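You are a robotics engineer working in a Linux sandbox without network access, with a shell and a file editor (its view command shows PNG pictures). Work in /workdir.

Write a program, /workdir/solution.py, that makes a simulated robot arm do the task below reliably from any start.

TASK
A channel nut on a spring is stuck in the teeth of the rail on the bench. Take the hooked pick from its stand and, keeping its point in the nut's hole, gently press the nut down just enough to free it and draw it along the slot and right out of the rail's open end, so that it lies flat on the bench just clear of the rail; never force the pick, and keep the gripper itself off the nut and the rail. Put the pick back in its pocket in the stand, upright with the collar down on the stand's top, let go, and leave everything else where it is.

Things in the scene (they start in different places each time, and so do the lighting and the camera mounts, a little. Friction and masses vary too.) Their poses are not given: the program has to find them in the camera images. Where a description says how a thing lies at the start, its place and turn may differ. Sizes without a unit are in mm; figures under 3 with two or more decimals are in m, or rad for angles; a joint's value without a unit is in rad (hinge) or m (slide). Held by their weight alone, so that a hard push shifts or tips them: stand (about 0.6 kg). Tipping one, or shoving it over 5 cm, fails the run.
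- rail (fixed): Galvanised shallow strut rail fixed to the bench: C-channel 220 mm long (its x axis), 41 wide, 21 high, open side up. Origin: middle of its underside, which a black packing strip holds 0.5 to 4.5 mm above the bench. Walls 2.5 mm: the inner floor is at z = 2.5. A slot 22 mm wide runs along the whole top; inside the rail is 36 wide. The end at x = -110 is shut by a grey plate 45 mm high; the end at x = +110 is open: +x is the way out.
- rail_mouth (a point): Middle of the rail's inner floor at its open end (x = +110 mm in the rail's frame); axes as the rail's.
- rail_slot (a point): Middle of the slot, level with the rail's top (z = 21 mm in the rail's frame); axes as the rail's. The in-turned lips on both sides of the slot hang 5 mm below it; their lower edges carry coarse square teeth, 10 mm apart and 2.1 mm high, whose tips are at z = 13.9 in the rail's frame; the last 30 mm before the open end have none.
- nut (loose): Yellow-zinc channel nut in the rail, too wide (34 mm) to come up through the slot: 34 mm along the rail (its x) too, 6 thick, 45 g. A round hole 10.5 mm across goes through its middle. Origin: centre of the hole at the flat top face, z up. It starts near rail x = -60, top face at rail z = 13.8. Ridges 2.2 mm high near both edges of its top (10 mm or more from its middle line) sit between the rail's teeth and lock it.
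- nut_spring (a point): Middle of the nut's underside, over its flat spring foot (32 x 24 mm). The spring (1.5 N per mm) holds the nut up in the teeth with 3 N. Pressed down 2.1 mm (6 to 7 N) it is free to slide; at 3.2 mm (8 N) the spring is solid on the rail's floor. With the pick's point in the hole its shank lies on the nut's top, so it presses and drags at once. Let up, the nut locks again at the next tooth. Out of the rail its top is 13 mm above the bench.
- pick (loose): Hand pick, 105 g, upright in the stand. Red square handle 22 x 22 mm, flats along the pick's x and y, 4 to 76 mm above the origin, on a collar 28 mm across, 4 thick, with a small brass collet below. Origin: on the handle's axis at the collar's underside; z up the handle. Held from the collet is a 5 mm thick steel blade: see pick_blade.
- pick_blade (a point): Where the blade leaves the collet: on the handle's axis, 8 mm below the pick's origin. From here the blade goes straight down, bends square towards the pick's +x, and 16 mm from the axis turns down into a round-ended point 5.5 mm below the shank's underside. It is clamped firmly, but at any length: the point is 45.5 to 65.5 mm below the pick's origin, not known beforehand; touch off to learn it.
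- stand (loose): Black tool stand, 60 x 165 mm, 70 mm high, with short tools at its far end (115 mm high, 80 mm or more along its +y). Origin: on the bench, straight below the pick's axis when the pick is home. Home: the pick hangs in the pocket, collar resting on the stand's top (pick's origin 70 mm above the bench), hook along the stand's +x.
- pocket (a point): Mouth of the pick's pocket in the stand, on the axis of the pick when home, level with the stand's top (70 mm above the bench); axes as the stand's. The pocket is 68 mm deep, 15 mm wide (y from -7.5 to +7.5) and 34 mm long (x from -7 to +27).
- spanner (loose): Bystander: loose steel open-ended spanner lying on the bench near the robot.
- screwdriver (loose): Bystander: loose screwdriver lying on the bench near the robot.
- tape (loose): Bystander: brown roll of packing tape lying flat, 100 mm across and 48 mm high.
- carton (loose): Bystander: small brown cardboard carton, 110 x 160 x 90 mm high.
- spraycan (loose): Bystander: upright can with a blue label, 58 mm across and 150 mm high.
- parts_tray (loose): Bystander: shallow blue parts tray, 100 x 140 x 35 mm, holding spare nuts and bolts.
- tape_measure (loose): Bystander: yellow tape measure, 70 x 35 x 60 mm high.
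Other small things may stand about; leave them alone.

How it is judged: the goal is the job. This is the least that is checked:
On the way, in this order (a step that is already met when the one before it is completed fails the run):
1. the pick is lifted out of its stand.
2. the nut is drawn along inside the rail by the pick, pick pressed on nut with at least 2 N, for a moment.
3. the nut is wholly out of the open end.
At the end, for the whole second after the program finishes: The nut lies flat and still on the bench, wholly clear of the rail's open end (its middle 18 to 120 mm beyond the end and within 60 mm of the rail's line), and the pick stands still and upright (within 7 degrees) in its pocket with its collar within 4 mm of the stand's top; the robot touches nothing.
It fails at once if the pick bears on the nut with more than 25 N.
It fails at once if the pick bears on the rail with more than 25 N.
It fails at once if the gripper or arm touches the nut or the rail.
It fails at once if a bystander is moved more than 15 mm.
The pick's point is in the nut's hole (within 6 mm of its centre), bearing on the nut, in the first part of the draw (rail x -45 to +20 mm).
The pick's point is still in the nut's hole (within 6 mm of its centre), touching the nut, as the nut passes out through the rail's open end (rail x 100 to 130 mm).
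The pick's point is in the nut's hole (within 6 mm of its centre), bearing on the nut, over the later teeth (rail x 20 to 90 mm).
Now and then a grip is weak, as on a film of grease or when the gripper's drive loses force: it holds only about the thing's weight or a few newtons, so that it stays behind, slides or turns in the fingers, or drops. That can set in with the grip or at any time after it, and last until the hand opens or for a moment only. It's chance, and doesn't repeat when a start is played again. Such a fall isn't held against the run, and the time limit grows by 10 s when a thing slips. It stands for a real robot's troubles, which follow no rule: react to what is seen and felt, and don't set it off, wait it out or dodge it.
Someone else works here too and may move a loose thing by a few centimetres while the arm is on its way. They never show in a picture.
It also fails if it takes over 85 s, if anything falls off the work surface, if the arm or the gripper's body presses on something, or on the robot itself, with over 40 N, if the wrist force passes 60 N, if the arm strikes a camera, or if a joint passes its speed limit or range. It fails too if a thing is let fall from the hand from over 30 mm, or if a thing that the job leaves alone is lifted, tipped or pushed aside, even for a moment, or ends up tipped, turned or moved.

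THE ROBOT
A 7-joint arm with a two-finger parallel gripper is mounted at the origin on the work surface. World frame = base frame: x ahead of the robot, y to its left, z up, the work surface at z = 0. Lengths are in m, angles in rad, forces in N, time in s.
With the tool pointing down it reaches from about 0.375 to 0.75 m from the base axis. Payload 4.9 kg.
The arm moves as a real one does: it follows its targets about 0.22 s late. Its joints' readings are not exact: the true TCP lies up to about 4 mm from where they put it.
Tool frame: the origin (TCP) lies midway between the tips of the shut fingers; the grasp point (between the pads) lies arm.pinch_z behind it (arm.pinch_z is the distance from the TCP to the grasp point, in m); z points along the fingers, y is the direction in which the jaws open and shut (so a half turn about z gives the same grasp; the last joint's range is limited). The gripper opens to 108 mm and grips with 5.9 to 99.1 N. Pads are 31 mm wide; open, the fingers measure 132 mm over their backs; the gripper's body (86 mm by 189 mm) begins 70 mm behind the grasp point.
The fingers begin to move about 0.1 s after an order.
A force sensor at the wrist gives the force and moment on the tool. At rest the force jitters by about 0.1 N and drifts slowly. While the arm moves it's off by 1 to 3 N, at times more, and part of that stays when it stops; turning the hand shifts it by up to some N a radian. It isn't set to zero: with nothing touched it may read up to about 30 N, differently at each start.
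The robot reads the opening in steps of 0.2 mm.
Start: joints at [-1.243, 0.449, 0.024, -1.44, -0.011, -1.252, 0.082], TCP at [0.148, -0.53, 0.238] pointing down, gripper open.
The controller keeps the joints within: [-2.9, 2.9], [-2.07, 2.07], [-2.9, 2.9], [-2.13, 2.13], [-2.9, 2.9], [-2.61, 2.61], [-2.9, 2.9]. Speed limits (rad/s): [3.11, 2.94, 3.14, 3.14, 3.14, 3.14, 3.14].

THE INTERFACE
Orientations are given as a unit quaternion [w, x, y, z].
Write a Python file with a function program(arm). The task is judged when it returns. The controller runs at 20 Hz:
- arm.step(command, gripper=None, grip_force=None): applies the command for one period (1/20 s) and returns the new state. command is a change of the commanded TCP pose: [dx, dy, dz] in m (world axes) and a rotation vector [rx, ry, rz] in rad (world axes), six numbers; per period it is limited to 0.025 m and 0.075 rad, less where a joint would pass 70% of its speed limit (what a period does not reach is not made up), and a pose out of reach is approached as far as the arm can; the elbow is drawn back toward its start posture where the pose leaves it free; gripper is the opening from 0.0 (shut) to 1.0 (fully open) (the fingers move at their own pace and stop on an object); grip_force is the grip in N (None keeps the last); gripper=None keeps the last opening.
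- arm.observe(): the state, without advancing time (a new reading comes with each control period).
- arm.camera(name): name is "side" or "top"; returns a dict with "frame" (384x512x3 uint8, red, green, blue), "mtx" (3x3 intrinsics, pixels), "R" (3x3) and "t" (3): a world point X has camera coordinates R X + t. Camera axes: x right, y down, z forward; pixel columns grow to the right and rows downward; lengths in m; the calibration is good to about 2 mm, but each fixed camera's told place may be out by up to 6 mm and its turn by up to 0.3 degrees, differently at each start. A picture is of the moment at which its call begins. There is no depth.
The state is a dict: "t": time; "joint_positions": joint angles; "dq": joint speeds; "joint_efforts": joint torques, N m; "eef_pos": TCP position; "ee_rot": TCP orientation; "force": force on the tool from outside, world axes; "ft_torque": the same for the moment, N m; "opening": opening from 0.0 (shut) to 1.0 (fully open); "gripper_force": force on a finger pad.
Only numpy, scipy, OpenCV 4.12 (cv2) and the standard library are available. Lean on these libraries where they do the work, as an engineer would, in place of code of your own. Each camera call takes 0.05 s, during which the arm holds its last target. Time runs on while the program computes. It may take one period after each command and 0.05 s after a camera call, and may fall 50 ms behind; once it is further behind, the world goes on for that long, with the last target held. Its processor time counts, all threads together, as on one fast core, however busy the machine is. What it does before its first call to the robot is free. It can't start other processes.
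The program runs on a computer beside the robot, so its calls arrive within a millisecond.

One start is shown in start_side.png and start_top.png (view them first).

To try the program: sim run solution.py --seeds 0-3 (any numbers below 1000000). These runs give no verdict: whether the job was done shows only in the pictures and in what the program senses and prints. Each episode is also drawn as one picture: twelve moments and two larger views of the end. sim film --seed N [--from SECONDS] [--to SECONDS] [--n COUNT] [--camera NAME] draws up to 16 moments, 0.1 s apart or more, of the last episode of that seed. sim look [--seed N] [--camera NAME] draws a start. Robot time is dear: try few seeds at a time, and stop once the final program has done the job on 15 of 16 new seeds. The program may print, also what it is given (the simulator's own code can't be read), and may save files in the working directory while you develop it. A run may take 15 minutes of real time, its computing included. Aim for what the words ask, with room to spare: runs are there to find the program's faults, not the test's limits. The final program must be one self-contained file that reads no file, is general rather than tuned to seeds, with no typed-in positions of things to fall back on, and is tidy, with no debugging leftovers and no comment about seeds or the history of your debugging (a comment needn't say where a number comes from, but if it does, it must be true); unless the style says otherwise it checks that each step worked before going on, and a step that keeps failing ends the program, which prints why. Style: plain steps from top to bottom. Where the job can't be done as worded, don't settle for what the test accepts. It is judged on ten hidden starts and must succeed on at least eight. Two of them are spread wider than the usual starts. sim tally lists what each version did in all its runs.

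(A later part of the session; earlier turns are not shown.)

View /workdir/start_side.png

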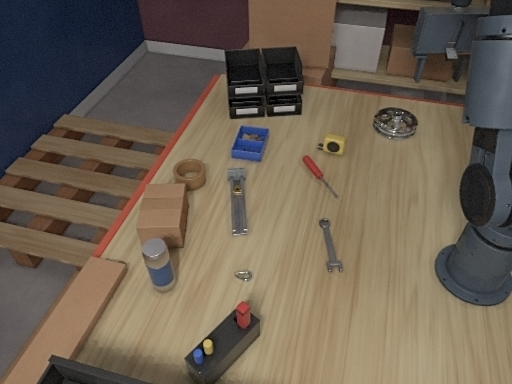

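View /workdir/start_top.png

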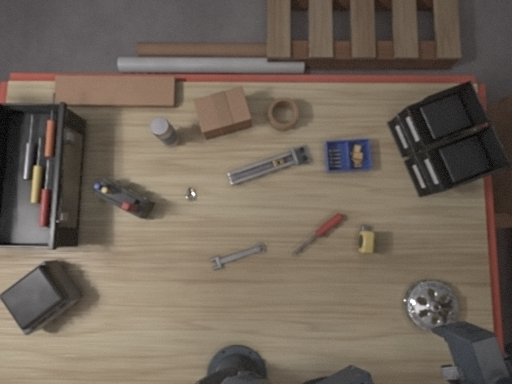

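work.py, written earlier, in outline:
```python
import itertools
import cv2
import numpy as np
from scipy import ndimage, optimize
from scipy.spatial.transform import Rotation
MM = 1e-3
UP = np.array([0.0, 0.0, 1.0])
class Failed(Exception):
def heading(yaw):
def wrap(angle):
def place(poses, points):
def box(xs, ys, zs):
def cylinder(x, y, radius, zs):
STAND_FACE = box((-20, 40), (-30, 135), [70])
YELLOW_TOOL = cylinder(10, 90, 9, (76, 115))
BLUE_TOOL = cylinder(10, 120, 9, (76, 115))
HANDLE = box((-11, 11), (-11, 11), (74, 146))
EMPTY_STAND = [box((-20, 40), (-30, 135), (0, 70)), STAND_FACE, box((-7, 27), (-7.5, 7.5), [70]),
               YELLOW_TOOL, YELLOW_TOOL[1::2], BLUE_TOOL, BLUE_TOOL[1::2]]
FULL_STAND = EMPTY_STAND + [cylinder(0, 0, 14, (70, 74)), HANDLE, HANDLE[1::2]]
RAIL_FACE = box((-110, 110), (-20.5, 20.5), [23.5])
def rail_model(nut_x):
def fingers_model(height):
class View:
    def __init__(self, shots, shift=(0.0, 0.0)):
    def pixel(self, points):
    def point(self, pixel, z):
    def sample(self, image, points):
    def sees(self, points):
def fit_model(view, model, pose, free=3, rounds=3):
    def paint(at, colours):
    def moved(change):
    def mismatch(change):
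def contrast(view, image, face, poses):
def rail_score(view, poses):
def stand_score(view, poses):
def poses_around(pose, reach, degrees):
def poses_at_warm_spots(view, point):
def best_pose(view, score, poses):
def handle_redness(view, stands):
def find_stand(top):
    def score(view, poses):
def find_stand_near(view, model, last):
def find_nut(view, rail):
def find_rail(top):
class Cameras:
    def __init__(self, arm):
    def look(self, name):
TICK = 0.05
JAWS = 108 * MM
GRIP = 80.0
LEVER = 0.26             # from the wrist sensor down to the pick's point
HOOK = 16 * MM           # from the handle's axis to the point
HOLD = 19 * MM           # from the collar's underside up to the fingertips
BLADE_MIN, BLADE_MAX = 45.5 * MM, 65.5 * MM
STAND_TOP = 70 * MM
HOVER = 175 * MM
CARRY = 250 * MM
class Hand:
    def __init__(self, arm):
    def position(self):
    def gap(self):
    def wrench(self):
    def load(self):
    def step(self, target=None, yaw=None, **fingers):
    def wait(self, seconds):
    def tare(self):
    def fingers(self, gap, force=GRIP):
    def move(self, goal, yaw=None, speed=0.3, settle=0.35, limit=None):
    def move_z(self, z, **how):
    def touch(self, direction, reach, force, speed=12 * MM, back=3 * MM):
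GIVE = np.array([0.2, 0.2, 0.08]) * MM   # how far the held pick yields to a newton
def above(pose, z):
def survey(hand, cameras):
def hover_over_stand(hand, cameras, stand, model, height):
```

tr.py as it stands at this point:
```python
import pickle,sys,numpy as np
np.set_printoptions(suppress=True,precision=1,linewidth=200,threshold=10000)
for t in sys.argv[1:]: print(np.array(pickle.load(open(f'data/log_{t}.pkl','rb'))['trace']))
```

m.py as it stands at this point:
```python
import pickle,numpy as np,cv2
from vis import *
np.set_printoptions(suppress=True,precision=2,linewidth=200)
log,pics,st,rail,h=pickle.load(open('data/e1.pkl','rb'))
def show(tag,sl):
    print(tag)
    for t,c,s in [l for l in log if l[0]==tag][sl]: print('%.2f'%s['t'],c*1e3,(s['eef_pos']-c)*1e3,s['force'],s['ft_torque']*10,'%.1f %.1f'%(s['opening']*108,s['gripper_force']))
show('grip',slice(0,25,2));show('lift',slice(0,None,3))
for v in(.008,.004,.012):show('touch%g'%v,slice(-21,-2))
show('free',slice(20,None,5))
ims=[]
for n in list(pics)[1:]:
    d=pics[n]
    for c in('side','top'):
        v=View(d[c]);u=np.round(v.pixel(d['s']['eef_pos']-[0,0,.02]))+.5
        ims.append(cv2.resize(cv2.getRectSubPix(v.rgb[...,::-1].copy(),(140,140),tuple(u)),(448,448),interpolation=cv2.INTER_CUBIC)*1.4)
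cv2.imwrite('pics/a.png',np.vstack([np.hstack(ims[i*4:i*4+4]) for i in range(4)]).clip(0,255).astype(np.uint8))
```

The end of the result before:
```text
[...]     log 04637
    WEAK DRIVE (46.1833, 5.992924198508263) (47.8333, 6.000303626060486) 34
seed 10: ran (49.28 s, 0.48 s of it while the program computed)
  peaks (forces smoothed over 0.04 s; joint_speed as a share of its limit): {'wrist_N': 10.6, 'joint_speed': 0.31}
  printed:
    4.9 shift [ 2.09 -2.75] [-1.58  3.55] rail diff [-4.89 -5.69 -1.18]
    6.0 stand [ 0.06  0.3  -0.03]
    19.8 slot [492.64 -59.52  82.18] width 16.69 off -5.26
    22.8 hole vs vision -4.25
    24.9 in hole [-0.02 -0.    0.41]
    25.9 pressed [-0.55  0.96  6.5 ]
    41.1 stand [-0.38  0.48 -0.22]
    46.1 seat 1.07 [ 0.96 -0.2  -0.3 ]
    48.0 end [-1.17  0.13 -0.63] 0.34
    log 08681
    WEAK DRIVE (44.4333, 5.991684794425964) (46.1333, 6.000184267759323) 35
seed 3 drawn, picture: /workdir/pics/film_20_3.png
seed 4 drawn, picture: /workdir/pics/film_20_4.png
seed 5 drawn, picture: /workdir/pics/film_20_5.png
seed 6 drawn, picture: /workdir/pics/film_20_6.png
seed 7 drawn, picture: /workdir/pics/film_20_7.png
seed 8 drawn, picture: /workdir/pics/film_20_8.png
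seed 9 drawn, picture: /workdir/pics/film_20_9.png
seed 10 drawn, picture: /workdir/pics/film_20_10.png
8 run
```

```bash
cd /workdir; cat > ls.py <<'E'
import pickle,sys,numpy as np
np.set_printoptions(suppress=True,precision=2,linewidth=200,threshold=10000)
S=[r for c,k,r in pickle.load(open(f'data/log_{sys.argv[1]}.pkl','rb'))['states']]
a,b,n=map(float,sys.argv[2:]);print(sys.argv[1])
for s in [s for s in S if a<s['t']<b][::int(n)]: print('%.2f'%s['t'],s['eef_pos']*1e3,s['force'],s['ft_torque']*10,'%.1f %.1f'%(s['opening']*108,s['gripper_force']))
E
python3 ls.py 09102 8.3 10 2; python3 ls.py 05636 8.3 14 5; python3 ls.py 07899 8.2 22 8;python3 ls.py 06540 8.5 14 4
cat > crops.py <<'E'
import pickle,sys,numpy as np,cv2
from work import *
rows=[]
for t in sys.argv[2:]:
    P=pickle.load(open(f'data/log_{t}.pkl','rb'))['pics'];r=[]
    for k in map(int,sys.argv[1].split(',')):
        if 2*k>=len(P): r.append(np.zeros((360,360,3)));continue
        n,s,c=P[2*k];v=View([c,P[2*k+1][2]]);u=np.round(v.pixel(s['eef_pos']-[0,0,.04]))+.5
        im=cv2.resize(cv2.getRectSubPix(v.rgb[...,::-1].copy(),(90,90),tuple(u)),(360,360),interpolation=cv2.INTER_CUBIC)*1.4
        cv2.putText(im,'%s %.1f'%(t,s['t']),(2,14),0,.5,(0,255,0));r.append(im)
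    rows.append(np.hstack(r))
cv2.imwrite('pics/a.png',np.vstack(rows).clip(0,255).astype(np.uint8))
E
python3 crops.py 2,4,5,6,-1 05636 05767 07899 09102 08681
```

View /workdir/pics/a.png

```text
09102
8.33 [487.17 330.18  89.42] [0.9  0.88 4.99] [-0.01  0.74 -0.12] 45.6 0.0
8.43 [487.31 330.29  89.41] [0.87 1.12 4.81] [-0.05  0.63 -0.05] 32.6 0.0
8.53 [487.47 330.4   89.44] [0.77 1.33 4.81] [ 0.02  0.63 -0.08] 22.1 15.0
8.63 [487.51 330.42  89.44] [0.49 0.83 5.18] [-0.57  1.18 -0.06] 22.1 15.0
8.73 [487.56 330.47  89.45] [0.48 0.82 5.03] [-0.73  1.29 -0.11] 21.8 80.0
8.83 [487.6  330.51  89.45] [0.46 0.86 4.86] [-0.68  1.2  -0.11] 21.8 80.0
8.93 [487.64 330.54  89.45] [0.59 0.74 4.76] [-0.64  1.2  -0.01] 21.8 80.0
9.03 [487.67 330.58  89.46] [0.97 0.99 3.78] [-0.24  0.75 -0.1 ] 21.8 80.0
9.13 [487.43 330.46  89.85] [1.19 0.49 3.45] [-0.01  0.58 -0.04] 21.8 80.0
9.23 [487.03 330.17  92.42] [0.5  1.1  2.02] [-0.08  0.65 -0.1 ] 22.1 16.5
9.33 [487.19 330.22  99.5 ] [0.85 1.55 3.05] [-0.03  0.53 -0.04] 22.1 11.1
9.43 [487.49 330.43 110.3 ] [0.62 1.3  1.78] [ 0.02  0.84 -0.15] 22.1 11.0
9.53 [487.78 330.48 123.73] [-0.53  2.29  3.18] [ 0.02  0.73 -0.12] 22.1 11.0
9.63 [488.   330.42 139.05] [0.43 0.86 3.9 ] [-0.16  0.79 -0.11] 22.1 11.0
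9.73 [488.07 330.69 155.72] [-0.08  1.03  5.9 ] [-0.    0.68  0.01] 6.9 0.0
9.83 [488.23 330.97 172.76] [2.28 0.9  5.35] [-0.01  0.66 -0.1 ] 0.7 0.0
9.93 [488.53 331.23 184.62] [1.34 2.04 6.01] [ 0.02  0.56 -0.14] 0.5 0.0
05636
8.31 [518.46 252.96  89.5 ] [-6.04 -0.23 -1.03] [ 0.02  3.22 -0.63] 22.1 15.0
8.56 [518.58 253.03  89.5 ] [-6.23 -0.3  -1.03] [-0.28  3.16 -0.68] 21.8 80.0
8.81 [518.53 253.06  89.61] [-5.52 -0.01 -3.14] [ 0.62  1.78 -0.58] 21.8 80.0
9.06 [518.01 252.74  99.45] [-6.03 -0.17 -2.59] [ 0.54  1.87 -0.68] 21.8 80.0
9.31 [518.74 253.1  131.11] [-5.46  0.6  -2.84] [ 0.53  1.93 -0.62] 21.8 80.0
9.56 [519.01 253.07 172.89] [-5.17 -1.15 -1.7 ] [ 0.52  1.83 -0.63] 21.8 80.0
9.81 [519.   253.33 214.03] [-5.19 -1.27 -2.36] [ 0.55  1.85 -0.65] 22.1 10.6
10.06 [518.82 253.31 241.92] [-6.63 -0.62 -2.83] [ 0.62  1.98 -0.56] 22.1 10.1
10.31 [520.13 249.95 249.4 ] [-6.01  0.1  -3.36] [ 1.16  2.26 -0.58] 22.1 10.1
10.56 [531.5  226.22 250.66] [-5.2  -0.81 -3.81] [ 1.11  2.   -0.55] 22.1 10.1
10.81 [549.07 183.16 250.63] [-5.04 -1.34 -4.48] [ 0.93  1.8  -0.67] 22.1 10.1
11.06 [566.69 125.23 250.58] [-6.48  2.85 -1.71] [ 0.74  1.51 -0.7 ] 22.1 10.1
11.31 [578.95  60.06 250.55] [-6.96 -0.78 -3.22] [ 0.28  1.37 -0.57] 22.1 10.1
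11.56 [583.68  -3.41 250.54] [-7.06 -0.23 -3.5 ] [ 0.08  1.27 -0.47] 22.1 10.1
11.81 [582.35 -55.87 250.55] [-5.62 -0.97 -2.08] [-0.3   1.37 -0.28] 22.1 10.1
12.06 [579.11 -88.46 250.57] [-7.06 -1.51 -2.75] [-0.82  1.6  -0.25] 22.1 10.1
12.31 [578.82 -95.69 243.19] [-7.22 -0.87 -2.03] [ 0.01  1.46 -0.16] 22.1 10.1
12.56 [578.46 -96.37 210.18] [-6.29 -0.91 -3.39] [-0.03  1.49 -0.16] 22.1 10.1
12.81 [577.84 -96.54 181.44] [-5.66 -0.93 -3.36] [-0.05  1.6  -0.09] 21.8 80.0
13.16 [578.17 -96.97 175.55] [-6.1  -0.66 -2.96] [ 0.04  1.5  -0.18] 21.8 80.0
13.41 [578.87 -97.17 168.56] [-6.3   0.27 -2.2 ] [ 0.05  1.55 -0.18] 21.8 80.0
13.66 [578.05 -96.99 135.43] [-7.45 -0.01 -2.78] [ 0.06  1.49 -0.19] 21.8 80.0
13.91 [577.94 -97.07 117.89] [-6.2  -0.44 -3.49] [-0.01  1.37 -0.13] 21.8 80.0
07899
8.22 [521.98 165.1   89.5 ] [-3.97  6.66  1.89] [1.7  2.03 0.7 ] 22.1 15.0
8.62 [522.14 165.16  89.51] [-3.78  6.56  2.34] [1.64 1.44 0.75] 21.8 80.0
9.03 [521.66 165.   104.47] [-2.78  7.31 -0.13] [2.29 0.78 0.81] 21.8 80.0
9.43 [522.54 165.21 164.11] [-2.52  6.62 -1.46] [2.23 0.74 0.7 ] 21.8 80.0
9.82 [522.55 165.35 227.54] [-3.44  6.41  0.55] [2.15 0.52 0.79] 21.8 44.9
10.22 [522.1  160.86 248.9 ] [-4.09  6.84  0.66] [2.84 1.15 0.73] 22.1 21.0
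10.62 [522.99 104.99 250.46] [-3.03  5.73 -0.54] [ 2.45  0.67 -0.1 ] 22.1 21.0
11.03 [512.71  20.9  250.61] [-5.78  8.26  1.59] [ 1.68  0.87 -1.48] 22.1 21.0
11.43 [496.61 -37.96 250.76] [-4.63  7.24 -0.72] [ 1.5   1.28 -2.25] 22.1 21.0
11.82 [493.91 -46.41 225.56] [-2.11  6.33  0.82] [ 2.05  1.17 -2.38] 22.1 21.0
12.22 [493.1  -46.36 179.41] [-3.66  7.54 -0.71] [ 2.16  1.09 -2.42] 22.1 21.0
12.72 [493.99 -46.85 172.01] [-5.11  6.62  0.82] [ 2.07  0.98 -2.4 ] 22.1 21.0
13.12 [492.87 -47.1  124.73] [-2.25  8.07 -1.35] [ 2.08  1.01 -2.39] 22.1 21.0
13.53 [493.45 -46.74 115.95] [-3.66  7.38 -0.76] [ 1.98  1.07 -2.37] 22.1 21.0
13.93 [493.33 -46.84 113.94] [-3.6   6.81 -0.67] [ 2.06  1.05 -2.37] 22.1 21.0
14.32 [493.44 -46.85 110.4 ] [-3.72  7.73 -0.27] [ 2.1   1.04 -2.26] 22.1 21.0
14.72 [493.34 -46.86 106.12] [-3.39  7.18 -0.01] [ 2.    1.06 -2.39] 22.1 21.0
15.12 [493.33 -46.86 102.11] [-3.19  7.55 -0.34] [ 2.01  1.02 -2.28] 22.1 21.0
15.53 [493.33 -46.86  98.11] [-3.45  7.02 -0.3 ] [ 2.06  1.03 -2.4 ] 22.1 21.0
15.93 [493.33 -46.86  94.11] [-3.53  7.2  -0.73] [ 2.17  1.04 -2.33] 22.1 21.0
16.32 [493.33 -46.86  90.1 ] [-3.55  6.75 -0.76] [ 2.02  1.17 -2.36] 22.1 21.0
16.73 [493.33 -46.86  86.11] [-3.27  6.94 -0.35] [ 2.07  1.07 -2.37] 22.1 21.0
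17.12 [493.33 -46.86  82.1 ] [-3.27  7.26 -0.21] [ 2.06  1.01 -2.34] 22.1 21.0
17.52 [493.33 -46.86  78.11] [-3.02  7.25 -0.51] [ 2.05  1.04 -2.41] 22.1 21.0
17.93 [493.33 -46.86  74.11] [-3.38  6.72 -0.36] [ 2.07  1.04 -2.3 ] 22.1 21.0
18.32 [493.33 -46.86  70.11] [-3.88  7.27 -0.39] [ 2.02  1.09 -2.45] 22.1 21.0
18.73 [493.03 -46.86  67.36] [-3.17  7.56 -0.1 ] [ 2.03  0.7  -2.42] 22.1 21.0
19.12 [493.26 -46.91  72.75] [-3.58  7.07 -0.27] [ 2.16  0.81 -2.4 ] 22.1 21.0
19.52 [488.81 -47.22  72.92] [-3.53  7.21 -0.26] [ 2.16  0.95 -2.32] 22.1 21.0
19.93 [484.05 -48.27  72.96] [-3.39  7.6  -0.45] [ 2.19  0.76 -2.36] 22.1 21.0
20.32 [479.26 -48.97  72.94] [-3.64  7.62 -0.5 ] [ 2.09  0.73 -2.42] 22.1 21.0
20.73 [477.73 -49.21  72.96] [-3.65  7.24 -0.3 ] [ 2.08  0.93 -2.38] 22.1 21.0
21.12 [482.08 -48.53  73.  ] [-3.39  7.01 -0.48] [ 2.05  1.05 -2.31] 22.1 21.0
21.52 [486.84 -47.82  72.94] [-3.63  7.57  0.06] [ 2.06  1.16 -2.53] 22.1 21.0
21.93 [489.23 -47.47  72.94] [-3.62  7.5  -0.4 ] [ 2.06  1.03 -2.49] 22.1 21.0
06540
8.52 [475.89 242.19  89.35] [ 1.94  4.52 -9.14] [ 1.19 -1.37 -0.43] 32.6 0.0
8.72 [476.17 242.36  89.39] [ 1.98  4.31 -9.35] [ 1.04 -1.05 -0.43] 22.1 15.0
8.92 [476.31 242.47  89.4 ] [  1.99   4.45 -10.01] [ 1.24 -1.3  -0.44] 21.8 80.0
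9.12 [476.44 242.54  89.46] [  1.89   4.25 -10.14] [ 1.2  -1.2  -0.38] 21.8 80.0
9.32 [475.81 242.17  92.61] [  2.12   4.35 -11.17] [ 1.29 -1.3  -0.5 ] 21.8 80.0
9.52 [476.27 242.41 110.36] [  1.37   4.88 -11.24] [ 1.22 -1.37 -0.37] 21.8 80.0
9.72 [476.69 242.63 138.93] [  0.88   4.15 -11.46] [ 1.28 -1.36 -0.44] 21.8 80.0
9.92 [476.89 242.62 172.86] [  1.75   5.43 -11.66] [ 1.16 -1.35 -0.45] 21.8 80.0
10.12 [476.82 242.93 206.38] [  3.27   4.39 -11.47] [ 1.27 -1.34 -0.45] 21.8 80.0
10.32 [476.63 243.07 233.24] [ 1.96  3.64 -9.83] [ 1.13 -1.35 -0.46] 21.8 80.0
10.52 [476.69 242.67 246.67] [ 1.85  4.24 -9.83] [ 1.37 -0.99 -0.4 ] 21.8 80.0
10.72 [486.57 234.71 250.75] [ 1.47  4.45 -7.9 ] [ 2.04 -0.36 -0.45] 21.8 80.0
10.92 [515.25 208.02 250.64] [  3.4    3.87 -10.49] [ 1.96 -0.73 -0.46] 21.8 80.0
11.12 [556.03 162.94 250.57] [  0.43   3.33 -10.78] [ 1.88 -0.86 -0.38] 21.8 80.0
11.32 [599.15 101.31 250.37] [ 0.25  3.51 -9.41] [ 1.39 -1.22 -0.19] 21.8 80.0
11.52 [635.43  30.84 250.07] [  1.79   4.07 -12.86] [ 1.13 -1.16 -0.18] 21.8 80.0
11.72 [659.69 -35.93 249.62] [ 2.03  2.33 -9.16] [ 0.59 -1.08 -0.05] 21.8 80.0
11.92 [671.57 -83.59 249.08] [ 4.26  3.64 -8.99] [ 0.01 -0.82  0.02] 21.8 80.0
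12.12 [675.36 -98.27 245.89] [ 2.54  4.77 -8.84] [ 0.99 -0.5   0.13] 21.8 80.0
12.32 [676.67 -99.61 221.68] [ 2.63  5.87 -9.91] [ 1.37 -0.34  0.16] 21.8 80.0
12.52 [676.86 -99.92 180.21] [  1.62   7.58 -10.32] [ 1.31 -0.32  0.18] 21.8 80.0
12.72 [676.28 -99.88 139.97] [  1.33   4.31 -11.18] [ 1.36 -0.44  0.09] 21.8 80.0
12.92 [ 675.96 -100.32  120.32] [  2.18   5.05 -11.05] [ 1.25 -0.32  0.14] 21.8 80.0
13.12 [ 676.23 -101.16  116.43] [ 2.01  5.68 -9.95] [ 1.3  -0.41  0.09] 21.8 80.0
13.32 [ 676.08 -101.3   115.37] [  2.29   5.18 -10.14] [ 1.25 -0.41  0.13] 21.8 80.0
13.52 [ 676.18 -101.34  114.87] [ 1.84  5.83 -9.99] [ 1.35 -0.24  0.1 ] 21.8 80.0
13.72 [ 676.1  -101.33  113.02] [  1.96   5.56 -10.32] [ 1.36 -0.31  0.17] 21.8 80.0
13.92 [ 676.1  -101.33  111.07] [  1.84   5.22 -10.11] [ 1.33 -0.34  0.06] 21.8 80.0
```

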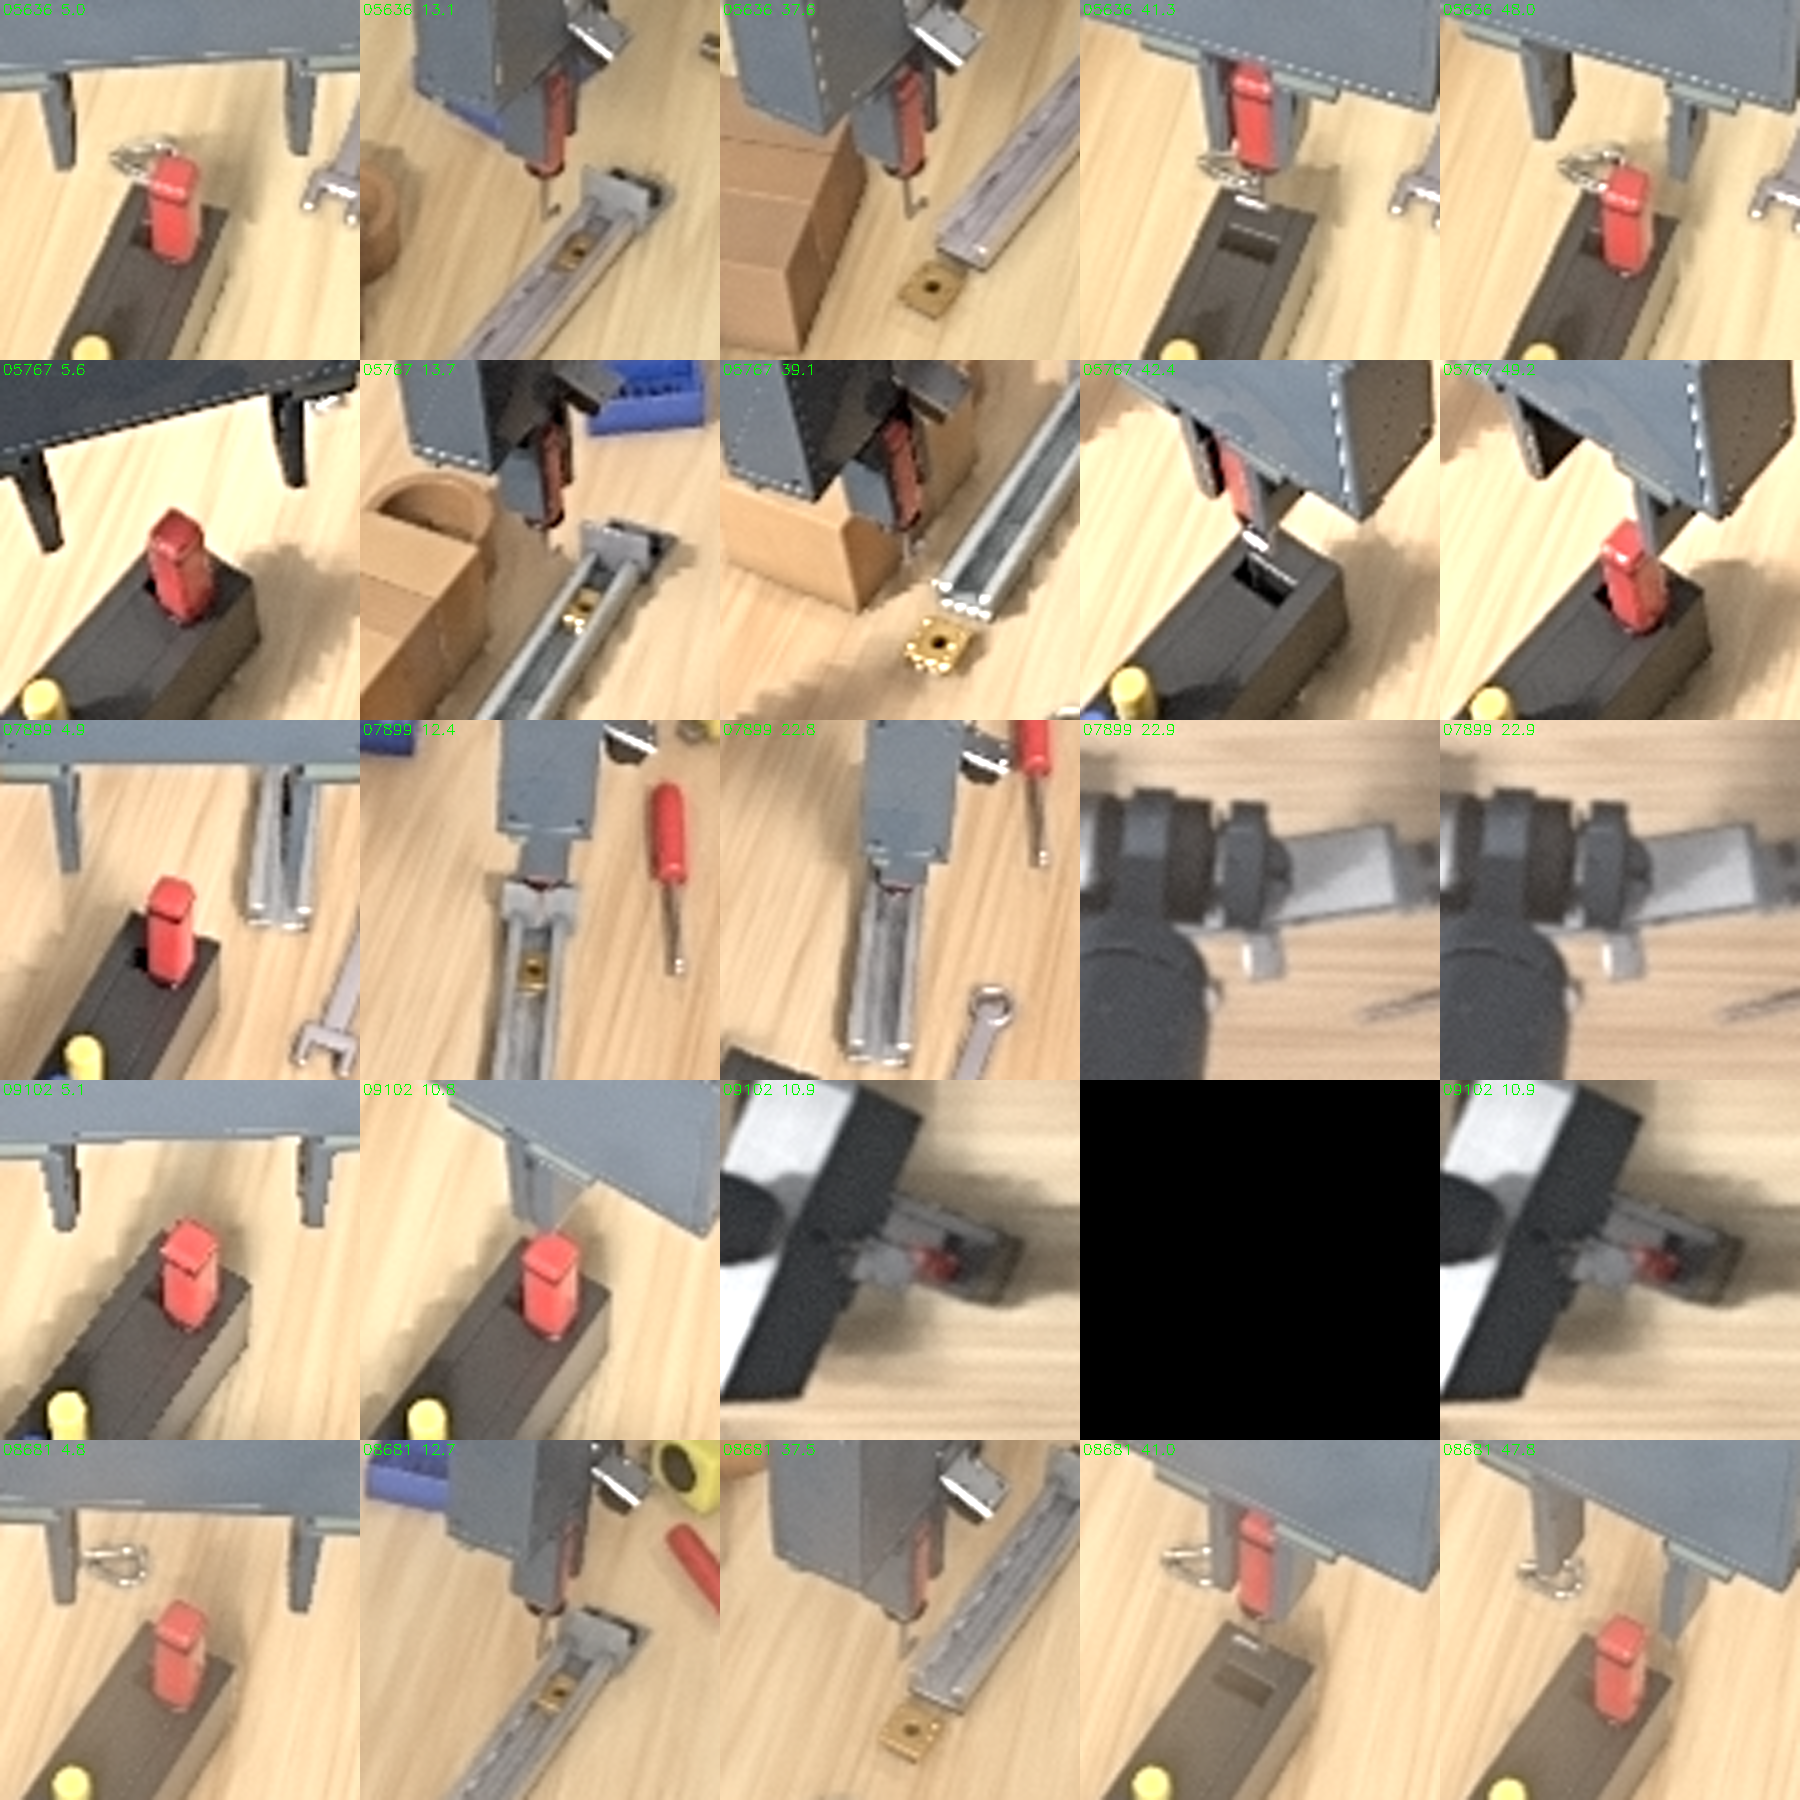

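```bash
cd /workdir; cat > t2.py <<'E'
import pickle
from work import *
np.set_printoptions(suppress=True,precision=1,linewidth=200)
def fm(height,tz=0,tw=8):
    z=height/MM
    return [np.vstack([box((54*s,(54+tw)*s),(-15.5,15.5),[z+tz]),box((54*s,66*s),(-15.5,15.5),(z+35,z+70))]) for s in(-1,1)]
def hold(v,tcp):
    toward=(v.eye-tcp)*[1,1,0];toward/=np.linalg.norm(toward)
    depths=np.arange(0,80)*MM
    pts=tcp+12*MM*toward-depths[:,None,None]*UP+np.arange(-12,13,2)[:,None]*MM*np.cross(UP,toward)
    r=np.nan_to_num(v.sample(v.red,pts)).max(1)
    k=np.nonzero(r>.15)[0]
    return (k[-1]+4 if len(k) else None),r.max().round(2)
for t,off,hv in zip('06540 04301 07768 05607 05636 05767 06164 04637 08681'.split(),[-5.6,-2.6,-2.6,-.75,-7,-5.9,-1.5,-.3,-5.3],[-8.6,-7.1,-3.1,2.3,-6.1,-3.8,-5.2,-1.8,-4.3]):
    L=pickle.load(open(f'data/log_{t}.pkl','rb'));P=L['pics']
    V=[(View([P[k][2],P[k+1][2]]),P[k][1]) for k in range(0,len(P),2)]
    v,s=V[2];e=s['eef_pos'];j=Rotation.from_quat(np.roll(s['ee_rot'],-1)).apply([0,1,0]);f=np.array([e[0],e[1],np.arctan2(j[1],j[0])])
    sh=[(f-fit_model(v,m,f,2,r))[:2]*1e3 for m,r in((fingers_model(e[2]),4),(fm(e[2]),4),(fm(e[2]),8))]
    st=find_stand(V[0][0]);o=[]
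    for k in(1,3,-1):
        q=find_stand_near(V[k][0],FULL_STAND,st);h=fit_model(V[k][0],FULL_STAND[-3:],q,2);o.append(place([0,0,-q[2]],[*(h-q)[:2],0])[:2]*1e3)
    rail,nx=find_rail(V[0][0]);top=V[0][0];w=ndimage.uniform_filter1d(top.sample(top.warm,place(rail,[[x*MM,0,.016] for x in range(-100,100)])),31)
    fz=np.array([r['force'][2] for c,k,r in L['states'] if abs(c[2]+.0005)<1e-6 and r['t']<18.5 and r['t']>13.5])[:-4]
    nz=max(fz[i-5:i].mean()-np.median(fz[max(0,i-25):i-5]) for i in range(8,len(fz)))
    print(t,off,hv,'shift',*sh,'handle',*o,'hold',[tuple(map(str,hold(v,s['eef_pos']))) for v,s in V[4:-1]],'warm %.2f %.2f'%(np.median(w),w.max()),'noise %.2f'%nz)
E
OMP_NUM_THREADS=1 python3 t2.py; for t in 05607 05636 05767 06164 04637 08681; do python3 tr.py $t | tail -18 | head -14 | cut -c9-; echo; done | pr -3 -t -w 150
```

```text
06540 -5.6 -8.6 shift [3.5 0.9] [ 4.  -1.1] [ 4.  -1.1] handle [ 1.7 -1.4] [ 1.7 -1.2] [ 0.7 -0.9] hold [('27', '0.36')] warm 0.01 0.18 noise 0.44
04301 -2.6 -7.1 shift [1.3 4.7] [1.6 3.1] [1.6 3.1] handle [ 1.8 -3.1] [ 1.8 -3.1] [ 0.7 -3.6] hold [('13', '0.36')] warm 0.01 0.18 noise 0.47
07768 -2.6 -3.1 shift [-6.2 -2.1] [-5.8 -3.7] [-5.8 -3.7] handle [ 1.7 -2.4] [ 1.4 -1.7] [ 1.  -1.8] hold [('25', '0.39')] warm -0.01 0.18 noise 0.38
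05607 -0.75 2.3 shift [0.2 2.7] [0.7 1.1] [0.7 1.1] handle [ 1.6 -2.9] [ 1.6 -3. ] [ 0.4 -1.1] hold [('18', '0.22'), ('None', '0.1'), ('22', '0.52')] warm -0.00 0.20 noise 0.35
05636 -7 -6.1 shift [1.7 2.5] [2.2 0.9] [2.2 0.9] handle [ 1.5 -2.6] [ 1.7 -3. ] [ 0.3 -2.5] hold [('26', '0.2'), ('25', '0.22'), ('20', '0.43')] warm -0.00 0.20 noise 0.34
05767 -5.9 -3.8 shift [0.7 3.7] [1.3 2.7] [1.3 2.7] handle [ 2.8 -1.1] [ 2.5 -0.3] [ 1.  -0.5] hold [('21', '0.19'), ('20', '0.22'), ('7', '0.18')] warm -0.01 0.18 noise 0.49
06164 -1.5 -5.2 shift [0.2 1.4] [0.7 0. ] [0.7 0. ] handle [ 2.  -2.1] [ 1.7 -2.5] [ 0.4 -2. ] hold [('23', '0.24'), ('22', '0.31'), ('20', '0.42')] warm -0.01 0.18 noise 0.47
04637 -0.3 -1.8 shift [ 2.2 -8.6] [  2.8 -10.9] [  2.8 -10.9] handle [3.1 0. ] [ 3.4 -0.4] [0.4 0.8] hold [('None', '0.04'), ('None', '0.0'), ('29', '0.35'), ('29', '0.33')] warm 0.01 0.19 noise 0.38
08681 -5.3 -4.3 shift [ 2.1 -2.7] [ 2.5 -4.2] [ 2.5 -4.2] handle [ 1.9 -1.6] [ 1.1 -0.5] [ 0.1 -1.7] hold [('None', '0.08'), ('None', '0.1'), ('23', '0.34')] warm 0.00 0.18 noise 0.28
107.8	0.2   2.4   6.5	  1.2  -0. ]		  101.	  0.7	1.8   7.3   1.3	  0.1]		    102.    0.5	  2.	7.3   1.1   0.1]
110.8	0.2   2.4   7.	  0.9	0. ]		  106.3	  0.7	1.8   7.3   1.3	  0.1]		    106.5   0.5	  2.	7.2   1.1   0. ]
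113.8	0.2   2.4   5.7	  0.   -0. ]		  109.3	  0.7	1.8   7.3   1.3	  0.1]		    109.5   0.5	  2.	7.    0.7   0. ]
116.8	0.2   2.4   3.8	  0.   -0. ]		  112.3	  0.7	1.8   7.2   1.1	  0. ]		    112.5   0.5	  2.	5.1  -0.   -0. ]
119.1	0.2   1.9   2.5	  0.2	0. ]		  115.3	  0.7	1.8   7.3   0.6	  0.1]		    115.5   0.5	  1.9	4.    0.1   0. ]
120.6	0.2   1.1   1.4	  0.3	0. ]		  118.3	  0.7	1.8   5.4   0.1	 -0.1]		    118.2   0.5	  1.5	2.7   0.1  -0. ]
121.6	0.2   0.1   1.	  0.2	0.1]		  121.2	  0.7	1.6   3.4   0.1	 -0.1]		    120.    0.5	  0.9	2.5   0.3   0.1]
122.6	0.2  -1.1   0.6	  0.	0. ]		  123.1	  0.7	1.    1.7   0.2	 -0. ]		    122.6   0.5	  0.5	3.7   0.6   0. ]
124.	0.2  -1.8   3.5	  0.5	0.1]		  124.3	  0.7	0.1   1.6   0.2	  0.1]		    125.6   0.5	  0.4	4.1   0.8   0. ]
126.9	0.2  -1.9   4.7	  0.8	0. ]		  126.4	  0.8  -0.5   3.4   0.7	  0.2]		    128.6   0.5	  0.4	4.8   0.9   0. ]
129.9	0.2  -1.9   5.2	  1.   -0. ]		  129.4	  0.8  -0.6   4.2   1.	  0.1]		    131.6   0.5	  0.4	4.6   1.7  -0.1]
132.9	0.2  -1.9   5.5	  1.   -0. ]		  132.4	  0.8  -0.6   4.8   1.	  0. ]		    134.6   0.5	  0.3	4.1   2.4   0.1]
135.9	0.2  -1.9   4.4	  1.1  -0.1]		  135.4	  0.8  -0.6   5.    1.1	  0. ]		    137.6   0.5	  0.1	4.    2.5   0.1]
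138.9	0.2  -2.    4.1	  1.1  -0. ]		  138.4	  0.8  -0.7   3.8   1.1	  0. ]		    140.6   0.6	 -0.	3.8   2.5   0.1]
						  						    
109.3	0.9   1.9   6.7	  1.7	0.1]		  106.3	  0.9	1.7   6.8   1.5	  0. ]		    106.5   0.8	  2.1	7.3   1.3   0.1]
112.3	1.    1.9   7.	  1.5	0.1]		  109.3	  0.9	1.7   7.1   1.4	  0. ]		    109.5   0.8	  2.1	7.4   1.2   0.1]
115.3	1.    1.9   6.5	  0.9	0.1]		  112.3	  0.9	1.7   7.1   1.3	 -0. ]		    112.5   0.8	  2.1	7.    1.1   0.1]
118.3	1.    1.9   4.6	  0.6  -0.1]		  115.3	  0.9	1.7   6.6   0.9	  0.1]		    115.5   0.8	  2.1	6.7   0.6   0.1]
121.2	1.    1.8   3.7	  0.6  -0.2]		  118.3	  0.9	1.7   5.    0.3	 -0.1]		    118.5   0.9	  2.1	5.3   0.1  -0. ]
123.5	0.9   1.2   2.1	  0.7  -0.1]		  121.3	  0.9	1.6   3.9   0.2	 -0.3]		    121.5   0.9	  2.	3.5   0.3  -0. ]
124.7	0.9   0.3   1.	  0.6  -0. ]		  123.2	  0.8	1.    1.8   0.2	 -0.1]		    123.6   0.9	  1.5	2.4   0.3   0. ]
125.7	0.9  -0.8   0.6	  0.4  -0.1]		  124.5	  0.8	0.1   1.4   0.2	 -0. ]		    125.    0.9	  0.6	1.4   0.3   0. ]
126.9	0.9  -1.8   2.3	  0.7	0.3]		  125.5	  0.8  -0.9   1.4   0.3	 -0. ]		    126.1   0.8	 -0.4	1.    0.1  -0.1]
129.5	1.   -2.    4.6	  1.2	0.3]		  127.7	  0.8  -1.4   3.7   0.8	  0.2]		    127.4   0.9	 -1.2	2.8   0.3   0.3]
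132.5	1.   -2.    4.9	  1.5	0.2]		  130.7	  0.9  -1.4   4.6   1.1	  0.2]		    130.1   0.9	 -1.3	4.6   0.8   0.2]
135.5	1.   -2.    4.7	  1.6  -0. ]		  133.7	  0.9  -1.4   5.1   1.3	  0.2]		    133.1   1.	 -1.3	4.9   1.    0.1]
138.4	1.   -2.1   3.4	  1.3  -0.1]		  136.7	  0.9  -1.4   4.5   1.3	  0. ]		    136.1   1.	 -1.3	5.4   1.    0. ]
140.7	1.   -2.6   2.9	  1.2	0. ]		  139.6	  0.9  -1.6   3.4   1.1	  0. ]		    139.1   1.	 -1.3	4.    0.8   0. ]
```

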